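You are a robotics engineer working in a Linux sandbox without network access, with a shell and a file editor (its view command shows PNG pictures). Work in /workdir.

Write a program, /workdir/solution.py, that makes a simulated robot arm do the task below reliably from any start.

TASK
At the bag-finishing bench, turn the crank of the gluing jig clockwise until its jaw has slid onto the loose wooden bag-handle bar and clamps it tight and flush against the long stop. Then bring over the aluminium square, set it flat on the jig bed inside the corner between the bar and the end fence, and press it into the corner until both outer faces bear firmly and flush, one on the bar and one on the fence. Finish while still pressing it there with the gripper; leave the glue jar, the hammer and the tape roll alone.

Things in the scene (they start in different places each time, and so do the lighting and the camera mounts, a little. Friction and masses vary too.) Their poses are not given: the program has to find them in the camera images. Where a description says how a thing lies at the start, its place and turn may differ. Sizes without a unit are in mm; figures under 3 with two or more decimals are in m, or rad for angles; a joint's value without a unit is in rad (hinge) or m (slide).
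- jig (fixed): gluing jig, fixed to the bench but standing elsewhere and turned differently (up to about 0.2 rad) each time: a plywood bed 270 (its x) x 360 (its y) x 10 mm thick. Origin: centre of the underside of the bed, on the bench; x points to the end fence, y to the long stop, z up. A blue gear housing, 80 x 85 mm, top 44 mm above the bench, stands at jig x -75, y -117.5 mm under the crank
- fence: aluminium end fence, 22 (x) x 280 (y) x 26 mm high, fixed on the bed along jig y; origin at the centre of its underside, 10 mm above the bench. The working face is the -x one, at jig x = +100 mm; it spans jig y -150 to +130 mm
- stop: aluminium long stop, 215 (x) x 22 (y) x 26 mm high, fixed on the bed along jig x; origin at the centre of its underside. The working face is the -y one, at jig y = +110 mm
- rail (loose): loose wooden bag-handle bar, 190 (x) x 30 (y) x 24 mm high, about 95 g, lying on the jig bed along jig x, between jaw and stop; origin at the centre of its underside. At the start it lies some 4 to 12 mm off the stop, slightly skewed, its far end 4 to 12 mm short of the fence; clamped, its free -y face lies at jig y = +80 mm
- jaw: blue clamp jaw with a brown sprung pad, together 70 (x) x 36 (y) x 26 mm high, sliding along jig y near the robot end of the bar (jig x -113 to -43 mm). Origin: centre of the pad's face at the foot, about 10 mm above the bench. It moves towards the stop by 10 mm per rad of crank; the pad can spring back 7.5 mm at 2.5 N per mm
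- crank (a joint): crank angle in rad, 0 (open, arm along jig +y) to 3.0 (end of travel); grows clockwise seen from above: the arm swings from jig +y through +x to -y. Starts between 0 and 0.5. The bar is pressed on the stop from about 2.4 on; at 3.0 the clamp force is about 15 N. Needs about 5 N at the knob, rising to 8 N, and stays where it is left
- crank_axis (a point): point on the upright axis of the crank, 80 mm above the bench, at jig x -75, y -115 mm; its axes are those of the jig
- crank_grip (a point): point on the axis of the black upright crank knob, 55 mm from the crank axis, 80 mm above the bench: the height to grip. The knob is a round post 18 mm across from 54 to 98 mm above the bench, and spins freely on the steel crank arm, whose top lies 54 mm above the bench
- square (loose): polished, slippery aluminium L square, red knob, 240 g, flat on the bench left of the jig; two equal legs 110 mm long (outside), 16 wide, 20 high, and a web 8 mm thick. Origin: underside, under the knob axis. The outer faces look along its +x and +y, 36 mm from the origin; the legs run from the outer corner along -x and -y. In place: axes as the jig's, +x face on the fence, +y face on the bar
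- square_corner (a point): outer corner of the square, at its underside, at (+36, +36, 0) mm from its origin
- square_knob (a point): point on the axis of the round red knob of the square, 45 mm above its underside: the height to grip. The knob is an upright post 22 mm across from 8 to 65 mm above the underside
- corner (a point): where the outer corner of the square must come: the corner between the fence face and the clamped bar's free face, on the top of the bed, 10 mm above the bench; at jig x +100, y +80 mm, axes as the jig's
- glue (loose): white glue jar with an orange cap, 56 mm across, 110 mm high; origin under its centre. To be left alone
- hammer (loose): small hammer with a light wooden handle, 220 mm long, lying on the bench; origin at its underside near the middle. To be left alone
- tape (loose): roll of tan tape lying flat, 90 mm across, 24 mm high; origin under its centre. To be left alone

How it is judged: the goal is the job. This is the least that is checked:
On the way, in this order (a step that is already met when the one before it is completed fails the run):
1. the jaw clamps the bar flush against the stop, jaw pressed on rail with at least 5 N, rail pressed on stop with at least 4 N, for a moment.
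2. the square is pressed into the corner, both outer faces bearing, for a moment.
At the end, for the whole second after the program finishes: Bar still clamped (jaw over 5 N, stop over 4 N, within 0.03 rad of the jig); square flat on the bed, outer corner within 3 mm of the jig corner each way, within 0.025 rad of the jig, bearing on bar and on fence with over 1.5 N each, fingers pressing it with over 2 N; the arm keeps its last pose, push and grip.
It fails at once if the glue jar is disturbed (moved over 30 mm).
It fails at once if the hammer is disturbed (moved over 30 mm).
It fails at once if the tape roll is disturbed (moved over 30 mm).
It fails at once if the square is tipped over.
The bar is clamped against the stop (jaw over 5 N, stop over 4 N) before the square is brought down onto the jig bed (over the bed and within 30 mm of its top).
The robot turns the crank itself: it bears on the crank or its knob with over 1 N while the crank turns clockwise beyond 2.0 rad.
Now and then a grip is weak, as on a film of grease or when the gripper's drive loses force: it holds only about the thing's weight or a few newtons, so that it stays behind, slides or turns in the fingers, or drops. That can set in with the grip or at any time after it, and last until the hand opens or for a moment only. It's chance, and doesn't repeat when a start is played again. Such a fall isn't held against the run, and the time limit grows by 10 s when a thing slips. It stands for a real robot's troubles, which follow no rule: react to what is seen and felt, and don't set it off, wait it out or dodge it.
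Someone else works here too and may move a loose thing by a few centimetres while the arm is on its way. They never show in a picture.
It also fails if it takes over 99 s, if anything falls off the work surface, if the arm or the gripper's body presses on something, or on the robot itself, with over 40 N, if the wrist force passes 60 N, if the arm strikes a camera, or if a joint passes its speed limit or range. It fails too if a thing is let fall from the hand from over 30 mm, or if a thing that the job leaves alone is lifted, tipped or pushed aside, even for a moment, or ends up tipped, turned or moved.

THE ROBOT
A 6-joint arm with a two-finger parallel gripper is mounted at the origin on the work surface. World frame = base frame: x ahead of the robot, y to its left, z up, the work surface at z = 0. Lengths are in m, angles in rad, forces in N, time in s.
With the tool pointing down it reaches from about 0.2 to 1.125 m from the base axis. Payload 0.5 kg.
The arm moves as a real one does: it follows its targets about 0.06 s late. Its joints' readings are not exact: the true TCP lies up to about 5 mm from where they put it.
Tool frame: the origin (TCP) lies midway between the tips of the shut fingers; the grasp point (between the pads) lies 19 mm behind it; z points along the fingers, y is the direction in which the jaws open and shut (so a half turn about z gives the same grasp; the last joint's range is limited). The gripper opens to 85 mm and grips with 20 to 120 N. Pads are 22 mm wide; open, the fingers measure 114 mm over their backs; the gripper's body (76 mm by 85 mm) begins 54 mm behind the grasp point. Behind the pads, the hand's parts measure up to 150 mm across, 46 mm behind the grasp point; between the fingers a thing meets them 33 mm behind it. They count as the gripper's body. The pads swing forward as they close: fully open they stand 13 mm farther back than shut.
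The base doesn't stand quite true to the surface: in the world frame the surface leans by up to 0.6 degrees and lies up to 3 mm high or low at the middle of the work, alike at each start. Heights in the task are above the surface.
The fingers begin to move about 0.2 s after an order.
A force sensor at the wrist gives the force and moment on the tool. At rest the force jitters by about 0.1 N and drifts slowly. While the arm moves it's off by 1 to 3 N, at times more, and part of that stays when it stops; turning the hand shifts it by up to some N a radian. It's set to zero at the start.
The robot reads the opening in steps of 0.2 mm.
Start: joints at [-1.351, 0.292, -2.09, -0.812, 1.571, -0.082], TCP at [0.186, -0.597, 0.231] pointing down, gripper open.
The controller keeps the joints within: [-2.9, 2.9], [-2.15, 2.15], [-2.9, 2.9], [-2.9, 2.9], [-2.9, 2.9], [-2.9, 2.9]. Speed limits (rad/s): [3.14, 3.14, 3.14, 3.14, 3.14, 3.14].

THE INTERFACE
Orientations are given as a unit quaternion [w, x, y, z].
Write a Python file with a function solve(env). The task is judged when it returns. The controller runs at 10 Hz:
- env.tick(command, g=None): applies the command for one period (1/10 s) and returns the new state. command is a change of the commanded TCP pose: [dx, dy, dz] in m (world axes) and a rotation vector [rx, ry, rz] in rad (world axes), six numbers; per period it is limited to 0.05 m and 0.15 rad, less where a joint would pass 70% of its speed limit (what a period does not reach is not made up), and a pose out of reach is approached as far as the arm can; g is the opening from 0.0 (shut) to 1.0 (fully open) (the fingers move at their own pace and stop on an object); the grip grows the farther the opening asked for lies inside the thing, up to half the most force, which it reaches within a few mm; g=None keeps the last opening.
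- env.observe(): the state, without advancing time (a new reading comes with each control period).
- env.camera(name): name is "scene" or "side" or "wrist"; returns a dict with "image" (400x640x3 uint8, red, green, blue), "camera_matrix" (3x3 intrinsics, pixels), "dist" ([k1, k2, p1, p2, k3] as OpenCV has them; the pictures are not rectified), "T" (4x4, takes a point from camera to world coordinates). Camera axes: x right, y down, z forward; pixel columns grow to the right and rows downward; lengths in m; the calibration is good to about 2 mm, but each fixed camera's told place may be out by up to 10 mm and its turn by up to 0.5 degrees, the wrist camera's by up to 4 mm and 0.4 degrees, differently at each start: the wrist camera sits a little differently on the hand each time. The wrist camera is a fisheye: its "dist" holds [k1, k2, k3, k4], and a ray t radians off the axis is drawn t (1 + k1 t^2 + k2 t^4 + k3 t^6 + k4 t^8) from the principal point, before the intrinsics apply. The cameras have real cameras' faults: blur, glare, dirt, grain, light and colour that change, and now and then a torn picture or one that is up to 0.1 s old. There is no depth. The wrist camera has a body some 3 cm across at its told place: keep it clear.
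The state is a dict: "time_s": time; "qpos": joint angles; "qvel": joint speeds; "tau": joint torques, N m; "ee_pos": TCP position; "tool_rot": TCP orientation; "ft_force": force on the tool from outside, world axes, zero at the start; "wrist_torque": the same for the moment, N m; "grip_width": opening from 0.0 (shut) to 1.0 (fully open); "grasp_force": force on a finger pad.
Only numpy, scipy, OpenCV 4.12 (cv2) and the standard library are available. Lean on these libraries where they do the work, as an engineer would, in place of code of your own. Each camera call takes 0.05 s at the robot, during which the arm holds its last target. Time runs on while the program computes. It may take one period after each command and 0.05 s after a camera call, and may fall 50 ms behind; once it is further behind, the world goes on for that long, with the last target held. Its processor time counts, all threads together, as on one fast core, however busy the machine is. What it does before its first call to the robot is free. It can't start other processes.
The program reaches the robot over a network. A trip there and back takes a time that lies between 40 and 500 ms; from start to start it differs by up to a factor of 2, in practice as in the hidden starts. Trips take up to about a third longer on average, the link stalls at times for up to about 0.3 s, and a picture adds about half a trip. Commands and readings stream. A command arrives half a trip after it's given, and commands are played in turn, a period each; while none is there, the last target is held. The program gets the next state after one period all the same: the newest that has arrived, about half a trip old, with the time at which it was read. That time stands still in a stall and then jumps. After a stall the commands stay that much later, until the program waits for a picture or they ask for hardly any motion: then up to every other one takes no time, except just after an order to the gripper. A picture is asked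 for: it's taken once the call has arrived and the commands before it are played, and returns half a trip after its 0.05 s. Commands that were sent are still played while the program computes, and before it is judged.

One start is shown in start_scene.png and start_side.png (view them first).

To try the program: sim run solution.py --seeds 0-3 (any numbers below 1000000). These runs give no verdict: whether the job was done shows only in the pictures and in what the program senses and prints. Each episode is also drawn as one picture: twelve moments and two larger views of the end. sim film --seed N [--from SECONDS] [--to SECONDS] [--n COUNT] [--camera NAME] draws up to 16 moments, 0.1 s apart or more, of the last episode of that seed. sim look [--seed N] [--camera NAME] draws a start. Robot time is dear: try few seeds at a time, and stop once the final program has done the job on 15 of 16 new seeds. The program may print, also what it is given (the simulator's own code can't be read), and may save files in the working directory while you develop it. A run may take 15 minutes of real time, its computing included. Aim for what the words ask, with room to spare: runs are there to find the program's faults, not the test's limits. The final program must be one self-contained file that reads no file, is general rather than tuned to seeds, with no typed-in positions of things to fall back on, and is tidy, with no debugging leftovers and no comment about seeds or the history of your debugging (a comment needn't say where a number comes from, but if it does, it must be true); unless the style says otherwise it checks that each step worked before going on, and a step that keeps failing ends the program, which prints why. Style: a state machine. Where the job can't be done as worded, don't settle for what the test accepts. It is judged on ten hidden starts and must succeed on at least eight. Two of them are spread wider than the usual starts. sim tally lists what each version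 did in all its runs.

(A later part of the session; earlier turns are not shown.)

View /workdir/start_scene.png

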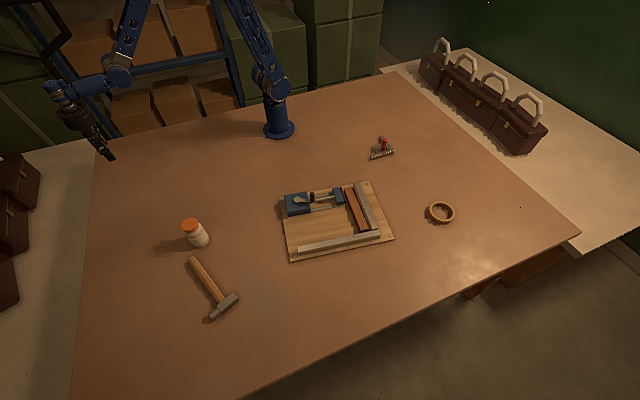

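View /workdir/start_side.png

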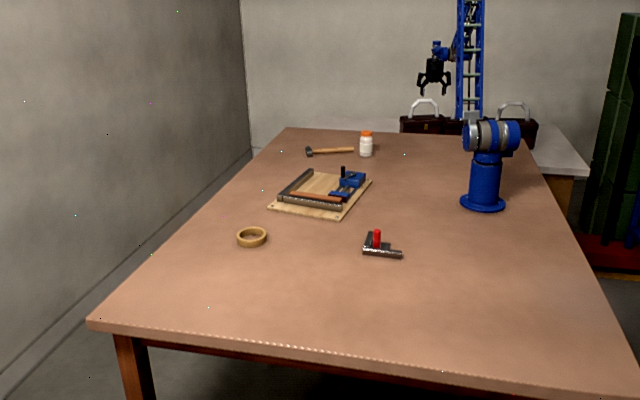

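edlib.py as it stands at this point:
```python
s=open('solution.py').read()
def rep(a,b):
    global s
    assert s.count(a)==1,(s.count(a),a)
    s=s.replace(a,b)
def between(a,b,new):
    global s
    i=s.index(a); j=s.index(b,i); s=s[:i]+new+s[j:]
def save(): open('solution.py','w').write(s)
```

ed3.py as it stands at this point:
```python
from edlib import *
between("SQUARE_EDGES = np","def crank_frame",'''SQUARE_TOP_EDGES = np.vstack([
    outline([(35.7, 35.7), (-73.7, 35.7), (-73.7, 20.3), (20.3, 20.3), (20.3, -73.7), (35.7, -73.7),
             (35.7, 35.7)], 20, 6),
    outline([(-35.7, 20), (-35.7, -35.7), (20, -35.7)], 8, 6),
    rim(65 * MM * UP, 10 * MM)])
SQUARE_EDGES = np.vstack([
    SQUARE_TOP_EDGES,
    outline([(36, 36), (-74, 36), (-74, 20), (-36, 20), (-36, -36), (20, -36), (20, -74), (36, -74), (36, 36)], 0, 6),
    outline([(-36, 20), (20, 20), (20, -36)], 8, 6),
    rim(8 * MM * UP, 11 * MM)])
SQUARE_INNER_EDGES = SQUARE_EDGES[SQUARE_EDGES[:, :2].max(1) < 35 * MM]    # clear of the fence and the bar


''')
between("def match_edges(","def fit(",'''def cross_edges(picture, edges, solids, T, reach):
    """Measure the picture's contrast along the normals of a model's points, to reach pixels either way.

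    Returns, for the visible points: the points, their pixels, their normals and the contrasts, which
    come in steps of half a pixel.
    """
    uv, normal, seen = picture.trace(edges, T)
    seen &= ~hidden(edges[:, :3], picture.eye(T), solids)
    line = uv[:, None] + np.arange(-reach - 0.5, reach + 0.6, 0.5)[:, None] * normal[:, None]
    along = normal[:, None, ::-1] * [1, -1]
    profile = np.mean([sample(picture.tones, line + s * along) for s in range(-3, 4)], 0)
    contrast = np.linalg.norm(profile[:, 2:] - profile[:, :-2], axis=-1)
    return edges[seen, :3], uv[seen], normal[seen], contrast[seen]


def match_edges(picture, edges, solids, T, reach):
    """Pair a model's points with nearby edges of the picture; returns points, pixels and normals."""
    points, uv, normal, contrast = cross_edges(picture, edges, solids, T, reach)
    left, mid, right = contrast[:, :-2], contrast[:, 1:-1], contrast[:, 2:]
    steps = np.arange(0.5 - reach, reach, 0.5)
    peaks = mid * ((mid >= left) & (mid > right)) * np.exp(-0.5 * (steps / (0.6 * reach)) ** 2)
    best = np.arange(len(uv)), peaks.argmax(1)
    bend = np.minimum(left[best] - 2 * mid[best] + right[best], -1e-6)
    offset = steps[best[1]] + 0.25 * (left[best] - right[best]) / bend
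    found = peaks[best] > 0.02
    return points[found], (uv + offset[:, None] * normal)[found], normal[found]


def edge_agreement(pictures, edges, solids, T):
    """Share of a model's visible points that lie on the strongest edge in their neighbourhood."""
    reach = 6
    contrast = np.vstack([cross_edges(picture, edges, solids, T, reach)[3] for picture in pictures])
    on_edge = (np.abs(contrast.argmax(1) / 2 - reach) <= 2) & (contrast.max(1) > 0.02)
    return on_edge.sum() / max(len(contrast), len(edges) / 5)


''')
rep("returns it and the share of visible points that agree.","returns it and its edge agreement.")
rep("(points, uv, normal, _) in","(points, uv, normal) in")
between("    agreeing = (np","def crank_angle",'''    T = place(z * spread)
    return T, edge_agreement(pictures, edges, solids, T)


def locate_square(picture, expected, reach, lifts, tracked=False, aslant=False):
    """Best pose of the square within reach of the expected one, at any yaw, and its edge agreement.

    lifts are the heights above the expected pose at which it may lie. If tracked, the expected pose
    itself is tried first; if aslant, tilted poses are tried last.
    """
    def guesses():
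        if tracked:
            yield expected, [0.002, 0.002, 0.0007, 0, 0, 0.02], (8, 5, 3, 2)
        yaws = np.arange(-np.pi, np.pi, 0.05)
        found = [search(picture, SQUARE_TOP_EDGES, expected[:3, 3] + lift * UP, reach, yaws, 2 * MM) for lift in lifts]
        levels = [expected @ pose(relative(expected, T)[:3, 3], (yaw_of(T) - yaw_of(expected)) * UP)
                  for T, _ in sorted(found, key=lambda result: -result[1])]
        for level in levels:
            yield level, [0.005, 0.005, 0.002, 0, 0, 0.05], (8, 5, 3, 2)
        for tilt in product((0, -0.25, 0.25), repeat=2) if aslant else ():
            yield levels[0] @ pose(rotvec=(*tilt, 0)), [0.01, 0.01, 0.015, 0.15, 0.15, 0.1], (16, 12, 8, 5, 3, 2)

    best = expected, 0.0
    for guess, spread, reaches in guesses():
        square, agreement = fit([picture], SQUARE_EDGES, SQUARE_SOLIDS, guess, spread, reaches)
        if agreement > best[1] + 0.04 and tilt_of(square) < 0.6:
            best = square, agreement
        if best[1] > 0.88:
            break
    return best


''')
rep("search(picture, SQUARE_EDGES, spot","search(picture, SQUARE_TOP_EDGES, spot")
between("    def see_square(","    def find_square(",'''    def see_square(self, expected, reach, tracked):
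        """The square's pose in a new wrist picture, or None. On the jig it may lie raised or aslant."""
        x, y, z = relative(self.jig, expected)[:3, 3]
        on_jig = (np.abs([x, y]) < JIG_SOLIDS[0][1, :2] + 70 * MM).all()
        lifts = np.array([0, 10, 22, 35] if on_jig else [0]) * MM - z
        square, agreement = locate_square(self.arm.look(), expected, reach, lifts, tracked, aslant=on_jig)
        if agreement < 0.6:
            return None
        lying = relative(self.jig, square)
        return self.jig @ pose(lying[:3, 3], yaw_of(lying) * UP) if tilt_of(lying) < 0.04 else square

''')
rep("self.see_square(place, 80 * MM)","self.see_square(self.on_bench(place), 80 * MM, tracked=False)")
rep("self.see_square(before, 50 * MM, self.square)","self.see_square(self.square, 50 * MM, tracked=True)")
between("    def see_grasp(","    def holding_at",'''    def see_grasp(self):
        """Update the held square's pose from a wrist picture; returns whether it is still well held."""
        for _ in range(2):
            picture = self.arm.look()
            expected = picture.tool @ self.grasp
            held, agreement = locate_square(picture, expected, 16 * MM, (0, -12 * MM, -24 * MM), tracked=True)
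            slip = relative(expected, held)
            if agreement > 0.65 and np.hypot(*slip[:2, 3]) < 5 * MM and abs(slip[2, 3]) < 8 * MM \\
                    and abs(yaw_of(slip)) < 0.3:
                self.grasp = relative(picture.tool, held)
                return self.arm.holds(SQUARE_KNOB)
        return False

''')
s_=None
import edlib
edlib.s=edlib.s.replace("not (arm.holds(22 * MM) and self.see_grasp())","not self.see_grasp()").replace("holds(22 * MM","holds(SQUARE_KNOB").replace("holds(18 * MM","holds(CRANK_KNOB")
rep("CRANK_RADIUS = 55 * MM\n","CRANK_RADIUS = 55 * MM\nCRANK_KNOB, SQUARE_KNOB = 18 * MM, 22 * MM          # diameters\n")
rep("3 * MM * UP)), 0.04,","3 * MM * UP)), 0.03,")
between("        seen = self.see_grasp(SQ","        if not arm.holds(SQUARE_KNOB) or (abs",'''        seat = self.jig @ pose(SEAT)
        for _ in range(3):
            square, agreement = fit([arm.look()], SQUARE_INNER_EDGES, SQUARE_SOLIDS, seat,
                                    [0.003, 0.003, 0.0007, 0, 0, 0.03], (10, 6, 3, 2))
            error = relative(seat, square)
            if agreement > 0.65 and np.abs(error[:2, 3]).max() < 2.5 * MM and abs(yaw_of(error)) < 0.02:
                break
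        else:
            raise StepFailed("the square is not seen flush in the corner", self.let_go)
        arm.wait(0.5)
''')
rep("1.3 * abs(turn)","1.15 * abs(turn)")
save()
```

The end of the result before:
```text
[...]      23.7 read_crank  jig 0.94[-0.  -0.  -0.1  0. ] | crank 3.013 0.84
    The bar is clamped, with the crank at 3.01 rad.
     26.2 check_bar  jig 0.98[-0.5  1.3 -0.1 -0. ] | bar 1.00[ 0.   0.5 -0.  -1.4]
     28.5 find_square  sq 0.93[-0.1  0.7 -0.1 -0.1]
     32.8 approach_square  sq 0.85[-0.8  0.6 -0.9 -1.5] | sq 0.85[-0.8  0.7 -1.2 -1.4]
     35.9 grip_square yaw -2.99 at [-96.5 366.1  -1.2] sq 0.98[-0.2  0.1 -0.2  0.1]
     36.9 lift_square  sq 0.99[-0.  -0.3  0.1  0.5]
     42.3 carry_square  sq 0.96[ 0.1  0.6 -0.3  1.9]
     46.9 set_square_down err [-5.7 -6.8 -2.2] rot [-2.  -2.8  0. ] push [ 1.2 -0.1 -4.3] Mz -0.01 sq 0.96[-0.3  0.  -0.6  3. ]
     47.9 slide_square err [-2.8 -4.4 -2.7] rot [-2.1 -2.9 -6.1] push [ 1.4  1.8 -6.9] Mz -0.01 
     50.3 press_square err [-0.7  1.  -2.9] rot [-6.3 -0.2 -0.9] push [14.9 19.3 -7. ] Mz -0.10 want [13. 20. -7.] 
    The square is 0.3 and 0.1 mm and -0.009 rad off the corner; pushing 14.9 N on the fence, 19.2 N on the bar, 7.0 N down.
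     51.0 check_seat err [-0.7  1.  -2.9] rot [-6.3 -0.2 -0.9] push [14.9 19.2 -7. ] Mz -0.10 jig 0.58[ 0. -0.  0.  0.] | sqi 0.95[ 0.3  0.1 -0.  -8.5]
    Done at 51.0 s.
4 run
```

```bash
cd /workdir; sed -n 1,45p solution.py; echo ...; sed -n '/^class Arm/,$p' solution.py; awk 'length>120{print FILENAME":"NR": "length}' solution.py; python3 -m pyflakes solution.py 2>&1 | head -3
```

```text
"""Clamp the handle bar in the gluing jig, then press the square into the corner beside it.

Things are found by fitting their known edges to camera pictures: roughly with a fixed camera, finely
with the wrist camera. Contacts are made under force feedback. The job is a state machine (class Job)
in which every state checks its result and names the state to go on with or to fall back to.
"""
from collections import Counter, deque
from itertools import product

import cv2
import numpy as np
from scipy.optimize import least_squares
from scipy.spatial.transform import Rotation

MM = 1e-3
UP = np.array([0.0, 0.0, 1.0])
PERIOD = 0.1
FULL_OPENING = 85 * MM
MAX_FAILURES = 4                        # of any one state

# Heights of the TCP above the bench, or above the square's underside.
TRAVEL_HEIGHT = 200 * MM
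CRANK_CLEAR_HEIGHT = 115 * MM
CRANK_GRIP_HEIGHT = 69 * MM
SQUARE_CLEAR_HEIGHT = 72 * MM
SQUARE_GRIP_HEIGHT = 29 * MM

# Heights of the carried square's underside.
CARRY_LOW = 75 * MM
CARRY_OVER_JAR = 150 * MM

CRANK_GOAL = 2.98
CRANK_TIGHT = 2.85                      # the jaw presses with about 11 N here
SET_DOWN_GAP = 6 * MM                   # from the bar and from the fence

# The final push, in N.
FACE_PUSH = (13.0, 20.0)                # towards the fence and towards the bar: least and most
FACE_BEARING = 7.0                      # beyond the force at which the square last slid
FACE_TOLERANCE = 2.5
BED_PUSH, BED_PUSH_RANGE = 7.0, (3.0, 14.0)

# The arm, as measured from its own readings.
SHOULDER_HEIGHT, UPPER_ARM, FOREARM, HAND_LENGTH, HAND_OFFSET = 0.242, 0.557, 0.459, 0.212, 0.051
SENSOR_TO_FACES = 0.2                   # from the force sensor down to where the square's faces bear
JOINT_STIFFNESS = np.array([1200, 1650, 720, 300, 180, 90])     # N m per rad
...
class Arm:
    """Turns absolute tool poses into the controller's steps, and gives the readings in handy forms."""

    def __init__(self, env):
        self.env = env
        self.state = env.observe()
        self.target = self.tool
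        self.mount = np.eye(4)
        self.fresh = True

    @property
    def tool(self):
        turn = Rotation.from_quat(self.state["tool_rot"], scalar_first=True)
        return pose(self.state["ee_pos"], turn.as_rotvec())

    @property
    def force(self):
        return np.array(self.state["ft_force"])

    @property
    def moment(self):
        return np.array(self.state["wrist_torque"])

    @property
    def width(self):
        return self.state["grip_width"] * FULL_OPENING

    def holds(self, diameter, least_force=15.0):
        return abs(self.width - diameter) < 5 * MM and self.state["grasp_force"] > least_force

    def jacobian(self):
        """Shift of the TCP and turn of the downward hand (rows) for each joint's turn (columns)."""
        q, tcp, down = self.state["qpos"], self.tool[:3, 3], self.tool[:3, 2]
        ahead = np.array([np.cos(q[0]), np.sin(q[0]), 0])
        side = np.cross(UP, ahead)
        shoulder = SHOULDER_HEIGHT * UP
        elbow = shoulder + UPPER_ARM * (np.sin(q[1]) * ahead + np.cos(q[1]) * UP)
        wrist = elbow + FOREARM * (np.sin(q[1] - q[2]) * ahead + np.cos(q[1] - q[2]) * UP)
        origins = np.array([shoulder, shoulder, elbow, wrist, tcp - HAND_LENGTH * down, tcp])
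        axes = np.array([UP, side, side, side, ahead, down])
        return np.c_[np.cross(axes, tcp - origins), axes].T

    def push_towards(self, wrench, lacking):
        """One period of force control. wrench is what the hand exerts at the TCP, lacking is what to add.

        Each joint's target winds up by a share of the torque it lacks. A joint that friction holds
        still is first wound quickly to near the point where it gives, then on at a least pace.
        """
        jacobian = self.jacobian()
        needed = jacobian.T @ lacking
        way = np.sign(needed) * (np.abs(needed) > 0.15 * JOINT_FRICTION)
        wound = JOINT_STIFFNESS * np.linalg.solve(jacobian, difference(self.target, self.tool))
        slack = np.maximum(0.6 * JOINT_FRICTION - way * (wound - jacobian.T @ wrench), 0)
        creep = np.maximum(0.06 * JOINT_FRICTION - 0.11 * np.abs(needed), 0)
        change = jacobian @ ((0.11 * needed + way * (0.3 * slack + creep)) / JOINT_STIFFNESS)
        target = pose(rotvec=change[3:]) @ self.target
        target[:3, 3] = self.target[:3, 3] + change[:3]
        self.step(target)

    def step(self, target, width=None):
        before = self.state["time_s"]
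        self.state = self.env.tick(difference(target, self.target), None if width is None else width / FULL_OPENING)
        self.target, self.fresh = target, self.state["time_s"] > before

    def wait(self, seconds):
        for _ in range(round(seconds / PERIOD)):
            self.step(self.target)

    def move(self, goal, speed=0.3, width=None, go_on=lambda: True):
        """Go smoothly along a straight line; returns False if go_on() cut the move short."""
        start = self.target
        shift = goal[:3, 3] - start[:3, 3]
        turn = wrap(yaw_of(goal) - yaw_of(start))
        turn += 2 * np.pi * np.round((twist_of(goal) - twist_of(start) - turn) / (2 * np.pi))
        lean = rotvec_of(pose(rotvec=-turn * UP) @ goal @ np.linalg.inv(start))
        distance = np.linalg.norm(shift)
        seconds = max(1.5 * distance / speed, 2.5 * np.sqrt(distance), 1.15 * abs(turn), 2 * np.linalg.norm(lean))
        for u in (1 - np.cos(np.linspace(0, np.pi, int(seconds / PERIOD) + 3)[1:])) / 2:
            target = pose(rotvec=u * turn * UP) @ pose(rotvec=u * lean) @ start
            target[:3, 3] = start[:3, 3] + u * shift
            self.step(target, width)
            if not go_on():
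                return False
        return True

    def settle(self, tolerance=3 * MM):
        """Wait a while for the free arm to come to rest at its target; the tolerance is sideways."""
        self.wait(0.2)
        for _ in range(15):
            self.step(self.target)
            off = self.state["ee_pos"] - self.target[:3, 3]
            if np.hypot(*off[:2]) < tolerance and abs(off[2]) < 5 * MM and np.abs(self.state["qvel"]).max() < 0.03:
                return

    def unload(self):
        """Bring the target back to where the hand is, so that it doesn't spring on letting go."""
        self.wait(0.3)
        self.move(self.tool)

    def set_fingers(self, width):
        """Order an opening and wait until the fingers have reached it or have stopped on something."""
        start, widths = self.width, deque(maxlen=3)
        for _ in range(20):
            self.step(self.target, width)
            if self.fresh and abs(self.width - start) > MM:
                widths.append(self.width)
            if abs(self.width - width) < MM or len(widths) == widths.maxlen and np.ptp(widths) < 0.5 * MM:
                return

    def look(self, camera="wrist"):
        frame = self.env.camera(camera)
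        self.state = self.env.observe()
        return Picture(frame, self.tool, self.width).correct(self.mount) if camera == "wrist" else Picture(frame)


# ------------------------------------------------------------------------------------- state machine

class StepFailed(Exception):
    """A state's check failed; the job goes on with the state given as retry."""

    def __init__(self, why, retry):
        super().__init__(why)
        self.retry = retry


class Job:
    """Each state is a method that returns the next state, or None when the job is done."""

    def __init__(self, env):
        self.arm = Arm(env)
        self.cameras = deque(["scene", "side"])
        self.jig = self.square = None   # poses in the world
        self.jar = None                 # place of the glue jar
        self.crank = 0.25               # crank angle; the middle of its starting range until it is seen
        self.leads = []                 # places at which to look for the square
        self.grasp = None               # pose of the square in the tool frame
        self.free_force = self.free_moment = None   # wrist readings while the hand touches nothing
        self.wanted = None              # final push on the square, along the jig's axes

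    def run(self):
        state, failures = self.survey, Counter()
        while state:
            name = state.__name__
            try:
                state = state()
            except StepFailed as failure:
                failures[name] += 1
                print(f"{self.arm.state['time_s']:.1f} s, {name}: {failure}")
                if failures[name] >= MAX_FAILURES:
                    print(f"Giving up: {name} failed {MAX_FAILURES} times.")
                    return
                state = failure.retry
        print(f"Done at {self.arm.state['time_s']:.1f} s.")

    # --- the jig

    def survey(self):
        """Find the jig, the square and the glue jar roughly, with a fixed camera."""
        picture = self.arm.look(self.cameras[0])
        self.jig, score = search(picture, JIG_EDGES, np.array([0.6, 0, 0]), 0.4, np.arange(-0.48, 0.5, 0.04), 5 * MM)
        if score < 0.35:
            self.cameras.rotate()
            raise StepFailed("the jig is not to be seen", self.survey)
        if self.jar is None:
            self.jar, self.leads = spot_jar(picture, self.jig), spot_square(picture)
        return self.measure_jig

    def measure_jig(self):
        """Turn the wrist above the jig: the pictures give both the jig's pose and the camera's mount."""
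        arm, pictures = self.arm, []
        for yaw in (-0.9, 0.1, 1.1):
            arm.move(hand(self.jig, (0, 0, 0.28), yaw))
            arm.settle()
            pictures.append(arm.look())
        yaws = yaw_of(self.jig) + np.arange(-0.12, 0.13, 0.02)
        rough, _ = search(pictures[1], JIG_EDGES, self.jig[:3, 3], 60 * MM, yaws, 2.5 * MM)
        spread = [0.01] * 5 + [0.03] + [0.003] * 3 + [0.005] * 3
        jig, agreement = fit(pictures, JIG_EDGES, JIG_SOLIDS, rough, spread, (10, 6, 4, 3, 2))
        mount = relative(pictures[0].told, pictures[0].camera)
        if agreement < 0.55 or tilt_of(jig) > 0.04 or np.linalg.norm(mount[:3, 3]) > 8 * MM:
            self.cameras.rotate()
            raise StepFailed(f"the jig's edges don't fit ({agreement:.0%} agree)", self.survey)
        self.jig, arm.mount = jig, mount
        return self.read_crank

    def refit_jig(self, picture):
        """Take up the arm's small position error, which changes from place to place."""
        spread = [2 * MM, 2 * MM, 0.2 * MM, 0, 0, 0]
        jig, agreement = fit([picture], JIG_EDGES, JIG_SOLIDS, self.jig, spread, (4, 3, 2))
        if agreement > 0.55:
            self.jig = jig

    # --- the crank

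    def crank_hand(self, angle, height, outward=0.0):
        """Hand pose at the crank's knob, with the jaws closing along the knob's path."""
        return hand(self.jig @ crank_frame(angle), (outward, 0, height), 0)

    def read_crank(self):
        arm = self.arm
        arm.move(self.crank_hand(self.crank, TRAVEL_HEIGHT, -CRANK_RADIUS), width=FULL_OPENING)
        arm.settle()
        picture = arm.look()
        self.refit_jig(picture)
        angle, score = crank_angle(picture, self.jig)
        if score < 0.5:
            self.crank += 0.4 if self.crank < 1.5 else -0.4
            raise StepFailed("the crank's knob is not to be seen", self.read_crank)
        self.crank = angle
        return self.check_bar if angle >= CRANK_TIGHT else self.grip_crank

    def grip_crank(self):
        arm = self.arm
        arm.move(self.crank_hand(self.crank, CRANK_CLEAR_HEIGHT), width=55 * MM)
        arm.settle()
        self.free_force = arm.force
        if arm.move(self.crank_hand(self.crank, CRANK_GRIP_HEIGHT), 0.06, go_on=self.untouched):
            arm.settle(1.5 * MM)
            arm.set_fingers(8 * MM)
            if arm.holds(CRANK_KNOB):
                return self.turn_crank
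        raise StepFailed("no firm grip on the crank's knob", self.leave_crank)

    def turn_crank(self):
        """Lead the knob round to the end of its travel, giving way to forces across its path."""
        arm, start = self.arm, self.crank
        lead, outward, height = start, 0.0, CRANK_GRIP_HEIGHT
        while lead < CRANK_GOAL + 0.3:
            if arm.fresh:
                lead += np.clip(min(0.02 + lead - start, (CRANK_GOAL - lead) / 3), 0.012, 0.06)
            arm.step(self.crank_hand(lead, height, outward))
            x, y, _ = relative(self.jig, arm.tool)[:3, 3] - CRANK_AXIS
            self.crank = lead + wrap(np.arctan2(x, y) - lead)
            force = (arm.force - self.free_force) @ (self.jig @ crank_frame(self.crank))[:3, :3]
            if not arm.holds(CRANK_KNOB, least_force=3):
                raise StepFailed("the crank's knob slipped in the fingers", self.leave_crank)
            if self.crank >= CRANK_GOAL or self.crank > CRANK_TIGHT and force[1] > 14:
                break
            if np.linalg.norm(force) > 32:
                raise StepFailed("the crank resists too hard", self.leave_crank)
            if arm.fresh:
                excess = beyond(force, 3)
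                outward += 0.025 * MM * excess[0]
                height += 0.025 * MM * excess[2]
        if self.crank < CRANK_TIGHT:
            raise StepFailed("the crank stopped short", self.leave_crank)
        return self.leave_crank

    def leave_crank(self):
        arm = self.arm
        arm.unload()
        arm.set_fingers(55 * MM)
        arm.move(pose(55 * MM * UP) @ arm.target)
        return self.read_crank

    def check_bar(self):
        """Look straight down on the bar's free face, which must lie where the clamp puts it."""
        arm = self.arm
        arm.move(hand(self.jig, (0, 0.06, TRAVEL_HEIGHT), 0))
        arm.settle()
        picture = arm.look()
        self.refit_jig(picture)
        bar, agreement = fit([picture], CLAMPED_BAR_EDGE, [], self.jig, [0, 3 * MM, 0, 0, 0, 0.03])
        offsets = apply(relative(self.jig, bar), CLAMPED_BAR_EDGE[:, :3])[:, 1] - CLAMPED_BAR_EDGE[:, 1]
        if agreement < 0.5 or np.abs(offsets).max() > 2.5 * MM:
            raise StepFailed("the bar is not seen flush against the stop", self.check_bar)
        print(f"The bar is clamped, with the crank at {self.crank:.2f} rad.")
        return self.find_square

    # --- fetching the square

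    def untouched(self):
        return np.linalg.norm(self.arm.force - self.free_force) < 9

    def on_bench(self, place, yaw=0.0):
        """Pose on the bench, whose plane the jig gives, at the x and y of place."""
        x, y, _ = apply(np.linalg.inv(self.jig), place)
        return self.jig @ pose((x, y, 0), (yaw - yaw_of(self.jig)) * UP)

    def survey_again(self):
        """Raise the hand out of the way and look for the square with the fixed cameras in turn."""
        self.arm.move(hand(self.jig, (0, -0.1, 0.3), 0))
        self.cameras.rotate()
        self.leads = spot_square(self.arm.look(self.cameras[0]))
        return self.find_square

    def see_square(self, expected, reach, tracked):
        """The square's pose in a new wrist picture, or None. On the jig it may lie raised or aslant."""
        on_jig = over_jig(self.jig, expected[:3, 3], 70 * MM)
        lifts = np.array([0, 10, 22, 35] if on_jig else [0]) * MM - relative(self.jig, expected)[2, 3]
        square, agreement = locate_square(self.arm.look(), expected, reach, lifts, tracked, on_jig)
        if agreement < 0.6:
            return None
        lying = relative(self.jig, square)
        return self.jig @ pose(lying[:3, 3], yaw_of(lying) * UP) if tilt_of(lying) < 0.04 else square

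    def find_square(self):
        """Look down on the next likely place."""
        arm, place = self.arm, self.leads.pop(0)
        arm.move(hand(self.on_bench(place), (0, 0, TRAVEL_HEIGHT), -0.5), width=FULL_OPENING)
        arm.settle()
        self.square = self.see_square(self.on_bench(place), 80 * MM, tracked=False)
        if self.square is None:
            raise StepFailed("the square is not there", self.find_square if self.leads else self.survey_again)
        return self.approach_square

    def square_hand(self, height):
        """Hand pose at the square's knob. The jaws close along its diagonal, so that a pad will push it
        home, unless the wrist's range or the glue jar asks for the grip across."""
        def drawbacks(yaw):
            tool, seated = hand(self.square, (0, 0, height), yaw), hand(self.jig, SEAT, yaw)
            jar = apply(np.linalg.inv(tool), self.jar)
            return max(abs(twist_of(tool)), abs(twist_of(seated))) > 2.8, abs(jar[0]) < 0.06 and abs(jar[1]) < 0.12

        return hand(self.square, (0, 0, height), min(np.array([-1, 3, 1]) * np.pi / 4, key=drawbacks))

    def follow_square(self):
        """Look again at close range; returns how far the square is from where it was last seen."""
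        before = self.square[:3, 3]
        square = self.see_square(self.square, 50 * MM, tracked=True)
        if square is None:
            self.leads = [before]
            raise StepFailed("lost sight of the square", self.withdraw)
        self.square = square
        return np.linalg.norm((square[:3, 3] - before)[:2])

    def approach_square(self):
        self.arm.move(self.square_hand(SQUARE_CLEAR_HEIGHT + 10 * MM), 0.2, width=70 * MM)
        self.arm.settle()
        if self.follow_square() > 8 * MM:
            raise StepFailed("the square has moved", self.approach_square)
        return self.grip_square

    def grip_square(self):
        arm, self.leads = self.arm, [self.square[:3, 3]]
        self.free_force = arm.force
        arm.move(self.square_hand(SQUARE_CLEAR_HEIGHT))
        if not arm.move(self.square_hand(SQUARE_GRIP_HEIGHT), 0.06, go_on=self.untouched):
            raise StepFailed("the fingers struck something", self.withdraw)
        arm.settle(1.2 * MM)
        if self.follow_square() > 4 * MM:
            raise StepFailed("the square has moved", self.withdraw)
        self.grasp = relative(arm.tool, self.square)
        self.grasp[1, 3] = 0.0          # the closing jaws centre the knob
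        self.free_force, self.free_moment = arm.force, arm.moment
        arm.set_fingers(10 * MM)
        if not arm.holds(SQUARE_KNOB):
            raise StepFailed("no firm grip on the square's knob", self.let_go)
        error = self.seat_error()
        in_corner = (np.abs(error[:3, 3]) < (15 * MM, 15 * MM, 5 * MM)).all() and np.linalg.norm(rotvec_of(error)) < 0.1
        return self.slide_square if in_corner else self.lift_square

    def see_grasp(self):
        """Update the held square's pose from a wrist picture; returns whether it is still well held."""
        for _ in range(2):
            picture = self.arm.look()
            expected = picture.tool @ self.grasp
            held, agreement = locate_square(picture, expected, 16 * MM, (0, -12 * MM, -24 * MM), tracked=True)
            slip = relative(expected, held)
            if agreement > 0.65 and np.hypot(*slip[:2, 3]) < 5 * MM and abs(slip[2, 3]) < 8 * MM \
                    and abs(yaw_of(slip)) < 0.3:
                self.grasp = relative(picture.tool, held)
                return self.arm.holds(SQUARE_KNOB)
        return False

    def holding_at(self, square):
        """Hand pose that puts the held square at the given pose."""
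        return square @ np.linalg.inv(self.grasp)

    def lift_square(self):
        """Lift a little and see that the square comes along."""
        arm = self.arm
        arm.move(pose(18 * MM * UP) @ arm.target, 0.1)
        arm.settle(4 * MM)
        if not self.see_grasp():
            raise StepFailed("the square stayed behind", self.put_down)
        return self.carry_square

    def carry_square(self):
        """Carry the square to above its place: low, unless the glue jar stands near the way."""
        arm = self.arm
        x, y = SEAT[:2] - SET_DOWN_GAP
        way = np.linspace(self.square[:3, 3], apply(self.jig, SEAT), 30)
        height = CARRY_LOW if np.linalg.norm((way - self.jar)[:, :2], axis=1).min() > 0.15 else CARRY_OVER_JAR
        raised = self.on_bench(self.square[:3, 3], yaw_of(self.square)) @ pose(height * UP)
        for square in (raised, self.jig @ pose((x, y, height))):
            if not arm.move(self.holding_at(square), 0.25, go_on=lambda: arm.holds(SQUARE_KNOB, least_force=0.2)):
                self.leads = [arm.tool[:3, 3]]
                raise StepFailed("the square slipped from the fingers", self.put_down)
        arm.settle(5 * MM)
        self.leads = [apply(self.jig, SEAT)]
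        if not self.see_grasp():
            raise StepFailed("the square is loose in the fingers", self.put_down)
        return self.set_square_down

    # --- pressing it home

    def feel_down(self, depth, speed):
        """Lower the hand until what it holds bears on something; returns whether it does."""
        arm = self.arm
        while depth > 0 and arm.width > 15 * MM:
            drop = speed * PERIOD * arm.fresh
            arm.step(pose(-drop * UP) @ arm.target)
            depth -= drop
            if self.push()[2] < -2.5:
                return True
        return False

    def set_square_down(self):
        arm = self.arm
        above = self.jig @ pose(SEAT - (SET_DOWN_GAP, SET_DOWN_GAP, 0))
        arm.move(self.holding_at(above @ pose(32 * MM * UP)))
        arm.settle(1.5 * MM)
        if not self.see_grasp():
            raise StepFailed("the square is loose in the fingers", self.put_down)
        self.free_force, self.free_moment = arm.force, arm.moment
        if not arm.move(self.holding_at(above @ pose(3 * MM * UP)), 0.03, go_on=self.untouched):
            raise StepFailed("the square met something on its way down", self.let_go)
        if not self.feel_down(14 * MM, 4 * MM):
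            raise StepFailed("the square doesn't bear on the bed", self.let_go)
        return self.slide_square

    def seat_error(self):
        """Pose of the held square relative to its place in the corner."""
        return relative(self.jig @ pose(SEAT), self.arm.tool @ self.grasp)

    def push(self):
        """Force of the hand on the square, along the jig's axes."""
        return (self.free_force - self.arm.force) @ self.jig[:3, :3]

    def slide_square(self):
        """Slide the square along the bed up to the corner; the base joint lags and needs a lead."""
        arm = self.arm
        height = relative(self.jig, arm.target @ self.grasp)[2, 3]
        arm.move(self.holding_at(self.jig @ pose((SEAT[0], SEAT[1] + 3 * MM, height + MM))), 0.02)
        return self.press_square

    def presses_well(self, slack=0.0):
        force = self.push()
        return (np.abs(force[:2] - self.wanted[:2]).max() < FACE_TOLERANCE + slack
                and BED_PUSH_RANGE[0] - slack < -force[2] < BED_PUSH_RANGE[1] + slack)

    def press_square(self):
        """Build up the push until both faces bear and the hand stands still.

        Friction takes a share of the push, so each face gets a margin beyond the force at which the
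        square last slid towards it. The hand gives way to the moment about the knob, which lays the
        faces flush, and keeps upright, which leaves the square flat.
        """
        arm, axes, places = self.arm, self.jig[:3, :3], deque(maxlen=5)
        lever = -15 * MM * UP           # from the TCP to where the faces bear
        start = self.seat_error()[:3, 3]
        reached, sliding_force = start[:2], np.zeros(2)
        for _ in range(120):
            seat = self.seat_error()
            if not arm.holds(SQUARE_KNOB) or seat[:2, 3].max() > 4.5 * MM or seat[2, 3] < start[2] - 3 * MM:
                raise StepFailed("the square's knob slipped in the fingers", self.let_go)
            if not arm.fresh:
                arm.step(arm.target)
                continue
            force, lean = self.push(), rotvec_of(seat)[:2]
            twist = (self.free_moment - arm.moment) @ axes[:, 2]
            slid = seat[:2, 3] > reached + 0.3 * MM
            reached, sliding_force = np.where(slid, seat[:2, 3], reached), np.where(slid, force[:2], sliding_force)
            self.wanted = np.r_[np.clip(sliding_force + FACE_BEARING, *FACE_PUSH), -BED_PUSH]
            places.append(seat[:3, 3])
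            still = len(places) == places.maxlen and np.ptp(places, axis=0).max() < 0.2 * MM
            if still and self.presses_well() and abs(twist) < 0.3 and np.abs(lean).max() < 0.01:
                return self.check_seat
            lacking = beyond(self.wanted - force, np.array([0.7, 0.7, 1.5]))
            moment = np.cross(lever, force) + twist * UP
            lacking_moment = np.cross(lever, lacking) - np.r_[100 * beyond(lean, 0.003), beyond(twist, 0.1)]
            arm.push_towards(np.r_[axes @ force, axes @ moment], np.r_[axes @ lacking, axes @ lacking_moment])
        raise StepFailed("the pressing force doesn't settle", self.let_go)

    def lies_flat(self):
        """A square that is tilted in the fingers stands on a leg's end, which shows as a moment."""
        axes, force = self.jig[:3, :3], self.push()
        moment = (self.free_moment - self.arm.moment) @ axes - np.cross(-SENSOR_TO_FACES * UP, force)
        return abs(moment @ unit(np.array([1.0, 1.0, 0]))) < max(0.35, 55 * MM * abs(force[2]))

    def check_seat(self):
        """The square must be seen in the corner, and the push must last while the arm holds still."""
        arm = self.arm
        for _ in range(3):
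            picture = arm.look()
            self.refit_jig(picture)
            seat = self.jig @ pose(SEAT)
            square, agreement = fit([picture], SQUARE_INNER_EDGES, SQUARE_SOLIDS, seat,
                                    [0.003, 0.003, 0.0007, 0, 0, 0.03], (10, 6, 3, 2))
            error = relative(seat, square)
            if agreement > 0.65 and np.abs(error[:2, 3]).max() < 2.5 * MM and abs(yaw_of(error)) < 0.02:
                break
        else:
            raise StepFailed("the square is not seen flush in the corner", self.let_go)
        arm.wait(0.5)
        if not (arm.holds(SQUARE_KNOB) and self.presses_well(slack=1.0)):
            raise StepFailed("the push has changed", self.press_square)
        if not self.lies_flat():
            raise StepFailed("the square doesn't lie flat", self.let_go)
        print("The square is {:.1f} and {:.1f} mm and {:.3f} rad off the corner; pushing {:.1f} N on the fence, "
              "{:.1f} N on the bar, {:.1f} N down.".format(*error[:2, 3] / MM, yaw_of(error), *abs(self.push())))
        return None

    # --- recovery

    def put_down(self):
        """Lower a square that may still hang in the fingers until it stands."""
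        arm = self.arm
        arm.settle()
        self.free_force = arm.force
        self.feel_down(arm.tool[2, 3] - self.jig[2, 3] - SQUARE_GRIP_HEIGHT, 12 * MM)
        return self.let_go

    def let_go(self):
        self.arm.unload()
        self.arm.set_fingers(60 * MM)
        return self.withdraw

    def withdraw(self):
        """Back straight out, clear of the knob and the jar, to look for the square anew."""
        arm = self.arm
        arm.move(pose(max(0.15 - arm.target[2, 3], 0) * UP) @ arm.target)
        return self.find_square


def solve(env):
    Job(env).run()
```

```bash
cd /workdir; cat > ed8.py <<'E'
from edlib import *
rep('''        self.crank = angle
        return self.check_bar''','''        believed, self.crank = self.crank, angle
        if angle < CRANK_TIGHT <= believed:
            raise StepFailed("the crank didn't follow the hand to the end", self.grip_crank)
        return self.check_bar''')
rep('''    def read_crank(self):
''','''    def read_crank(self):
        """Read the crank's angle from above, and decide whether it needs turning."""
''')
rep('''            if self.push()[2] < -2.5:
                return True
''','''            if self.push()[2] < -2.5:
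                arm.wait(0.3)           # the sensor is only trusted at rest
                if self.push()[2] < -2.5:
                    return True
''')
rep('''    def grip_crank(self):
''','''    def grip_crank(self):
        """Come down around the crank's knob and close on it."""
''')
rep('''    def leave_crank(self):
''','''    def leave_crank(self):
        """Let go of the knob and rise clear of it."""
''')
rep('''    def approach_square(self):
''','''    def approach_square(self):
        """Hover over the square's knob and see that it is still there."""
''')
rep('''    def grip_square(self):
''','''    def grip_square(self):
        """Come down around the knob, look once more, and close on it."""
''')
rep('''    def set_square_down(self):
''','''    def set_square_down(self):
        """Set the square on the bed, a little way off the bar and the fence."""
''')
rep('''    def let_go(self):
''','''    def let_go(self):
        """Ease the push and open the fingers."""
''')
rep('''            if agreement > 0.65 and np.hypot(*slip[:2, 3]) < 5 * MM and abs(slip[2, 3]) < 8 * MM \\
                    and abs(yaw_of(slip)) < 0.3:
''','''            in_place = np.hypot(*slip[:2, 3]) < 5 * MM and abs(slip[2, 3]) < 8 * MM and abs(yaw_of(slip)) < 0.3
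            if agreement > 0.65 and in_place:
''')
rep("then on at a least pace.","and then no slower than a creep.")
save()
E
python3 ed8.py; sim run solution.py --seeds 100-105
```

```text
seed 100: ran (61.18 s, 1.97 s of it while the program computed)
  peaks (forces smoothed over 0.04 s; joint_speed as a share of its limit): {'wrist_N': 18.72, 'joint_speed': 0.4}
  printed:
    The bar is clamped, with the crank at 3.00 rad.
    34.7 s, lift_square: the square stayed behind
    The square is 0.4 and -0.0 mm and -0.001 rad off the corner; pushing 12.9 N on the fence, 11.7 N on the bar, 7.8 N down.
    Done at 59.8 s.
seed 101: ran (30.26 s, 0.79 s of it while the program computed)
  peaks (forces smoothed over 0.04 s; joint_speed as a share of its limit): {'wrist_N': 19.3, 'joint_speed': 0.38}
  printed:
    26.6 s, check_bar: the bar is not seen flush against the stop
    27.3 s, check_bar: the bar is not seen flush against the stop
    28.1 s, check_bar: the bar is not seen flush against the stop
    28.9 s, check_bar: the bar is not seen flush against the stop
    Giving up: check_bar failed 4 times.
seed 102: ran (51.27 s, 0.97 s of it while the program computed)
  peaks (forces smoothed over 0.04 s; joint_speed as a share of its limit): {'wrist_N': 18.75, 'joint_speed': 0.41}; upsets: ['square was moved 26 mm at 26.0 s']
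  printed:
    The bar is clamped, with the crank at 3.00 rad.
    The square is 0.6 and 0.0 mm and 0.000 rad off the corner; pushing 12.6 N on the fence, 11.2 N on the bar, 9.8 N down.
    Done at 49.9 s.
seed 103: ran (71.93 s, 1.22 s of it while the program computed)
  peaks (forces smoothed over 0.04 s; joint_speed as a share of its limit): {'wrist_N': 21.04, 'joint_speed': 0.42}; upsets: ['square was moved 18 mm at 27.0 s']
  printed:
    The bar is clamped, with the crank at 2.99 rad.
    37.7 s, lift_square: the square stayed behind
    The square is 0.7 and 0.3 mm and -0.005 rad off the corner; pushing 11.5 N on the fence, 12.1 N on the bar, 3.8 N down.
    Done at 70.5 s.
seed 104: ran (48.42 s, 0.92 s of it while the program computed)
  peaks (forces smoothed over 0.04 s; joint_speed as a share of its limit): {'wrist_N': 19.57, 'joint_speed': 0.38}
  printed:
    The bar is clamped, with the crank at 3.01 rad.
    The square is 0.5 and 0.1 mm and -0.004 rad off the corner; pushing 14.4 N on the fence, 10.9 N on the bar, 7.8 N down.
    Done at 47.0 s.
seed 105: ran (50.09 s, 0.92 s of it while the program computed)
  peaks (forces smoothed over 0.04 s; joint_speed as a share of its limit): {'wrist_N': 21.74, 'joint_speed': 0.4}; upsets: ['square was moved 29 mm at 27.8 s']
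  printed:
    The bar is clamped, with the crank at 3.00 rad.
    The square is 0.7 and 0.1 mm and -0.003 rad off the corner; pushing 13.9 N on the fence, 11.6 N on the bar, 11.2 N down.
    Done at 48.6 s.
seed 100 drawn, picture: /workdir/pics/film_33_100.png
seed 101 drawn, picture: /workdir/pics/film_33_101.png
seed 102 drawn, picture: /workdir/pics/film_33_102.png
seed 103 drawn, picture: /workdir/pics/film_33_103.png
seed 104 drawn, picture: /workdir/pics/film_33_104.png
seed 105 drawn, picture: /workdir/pics/film_33_105.png
6 run
```

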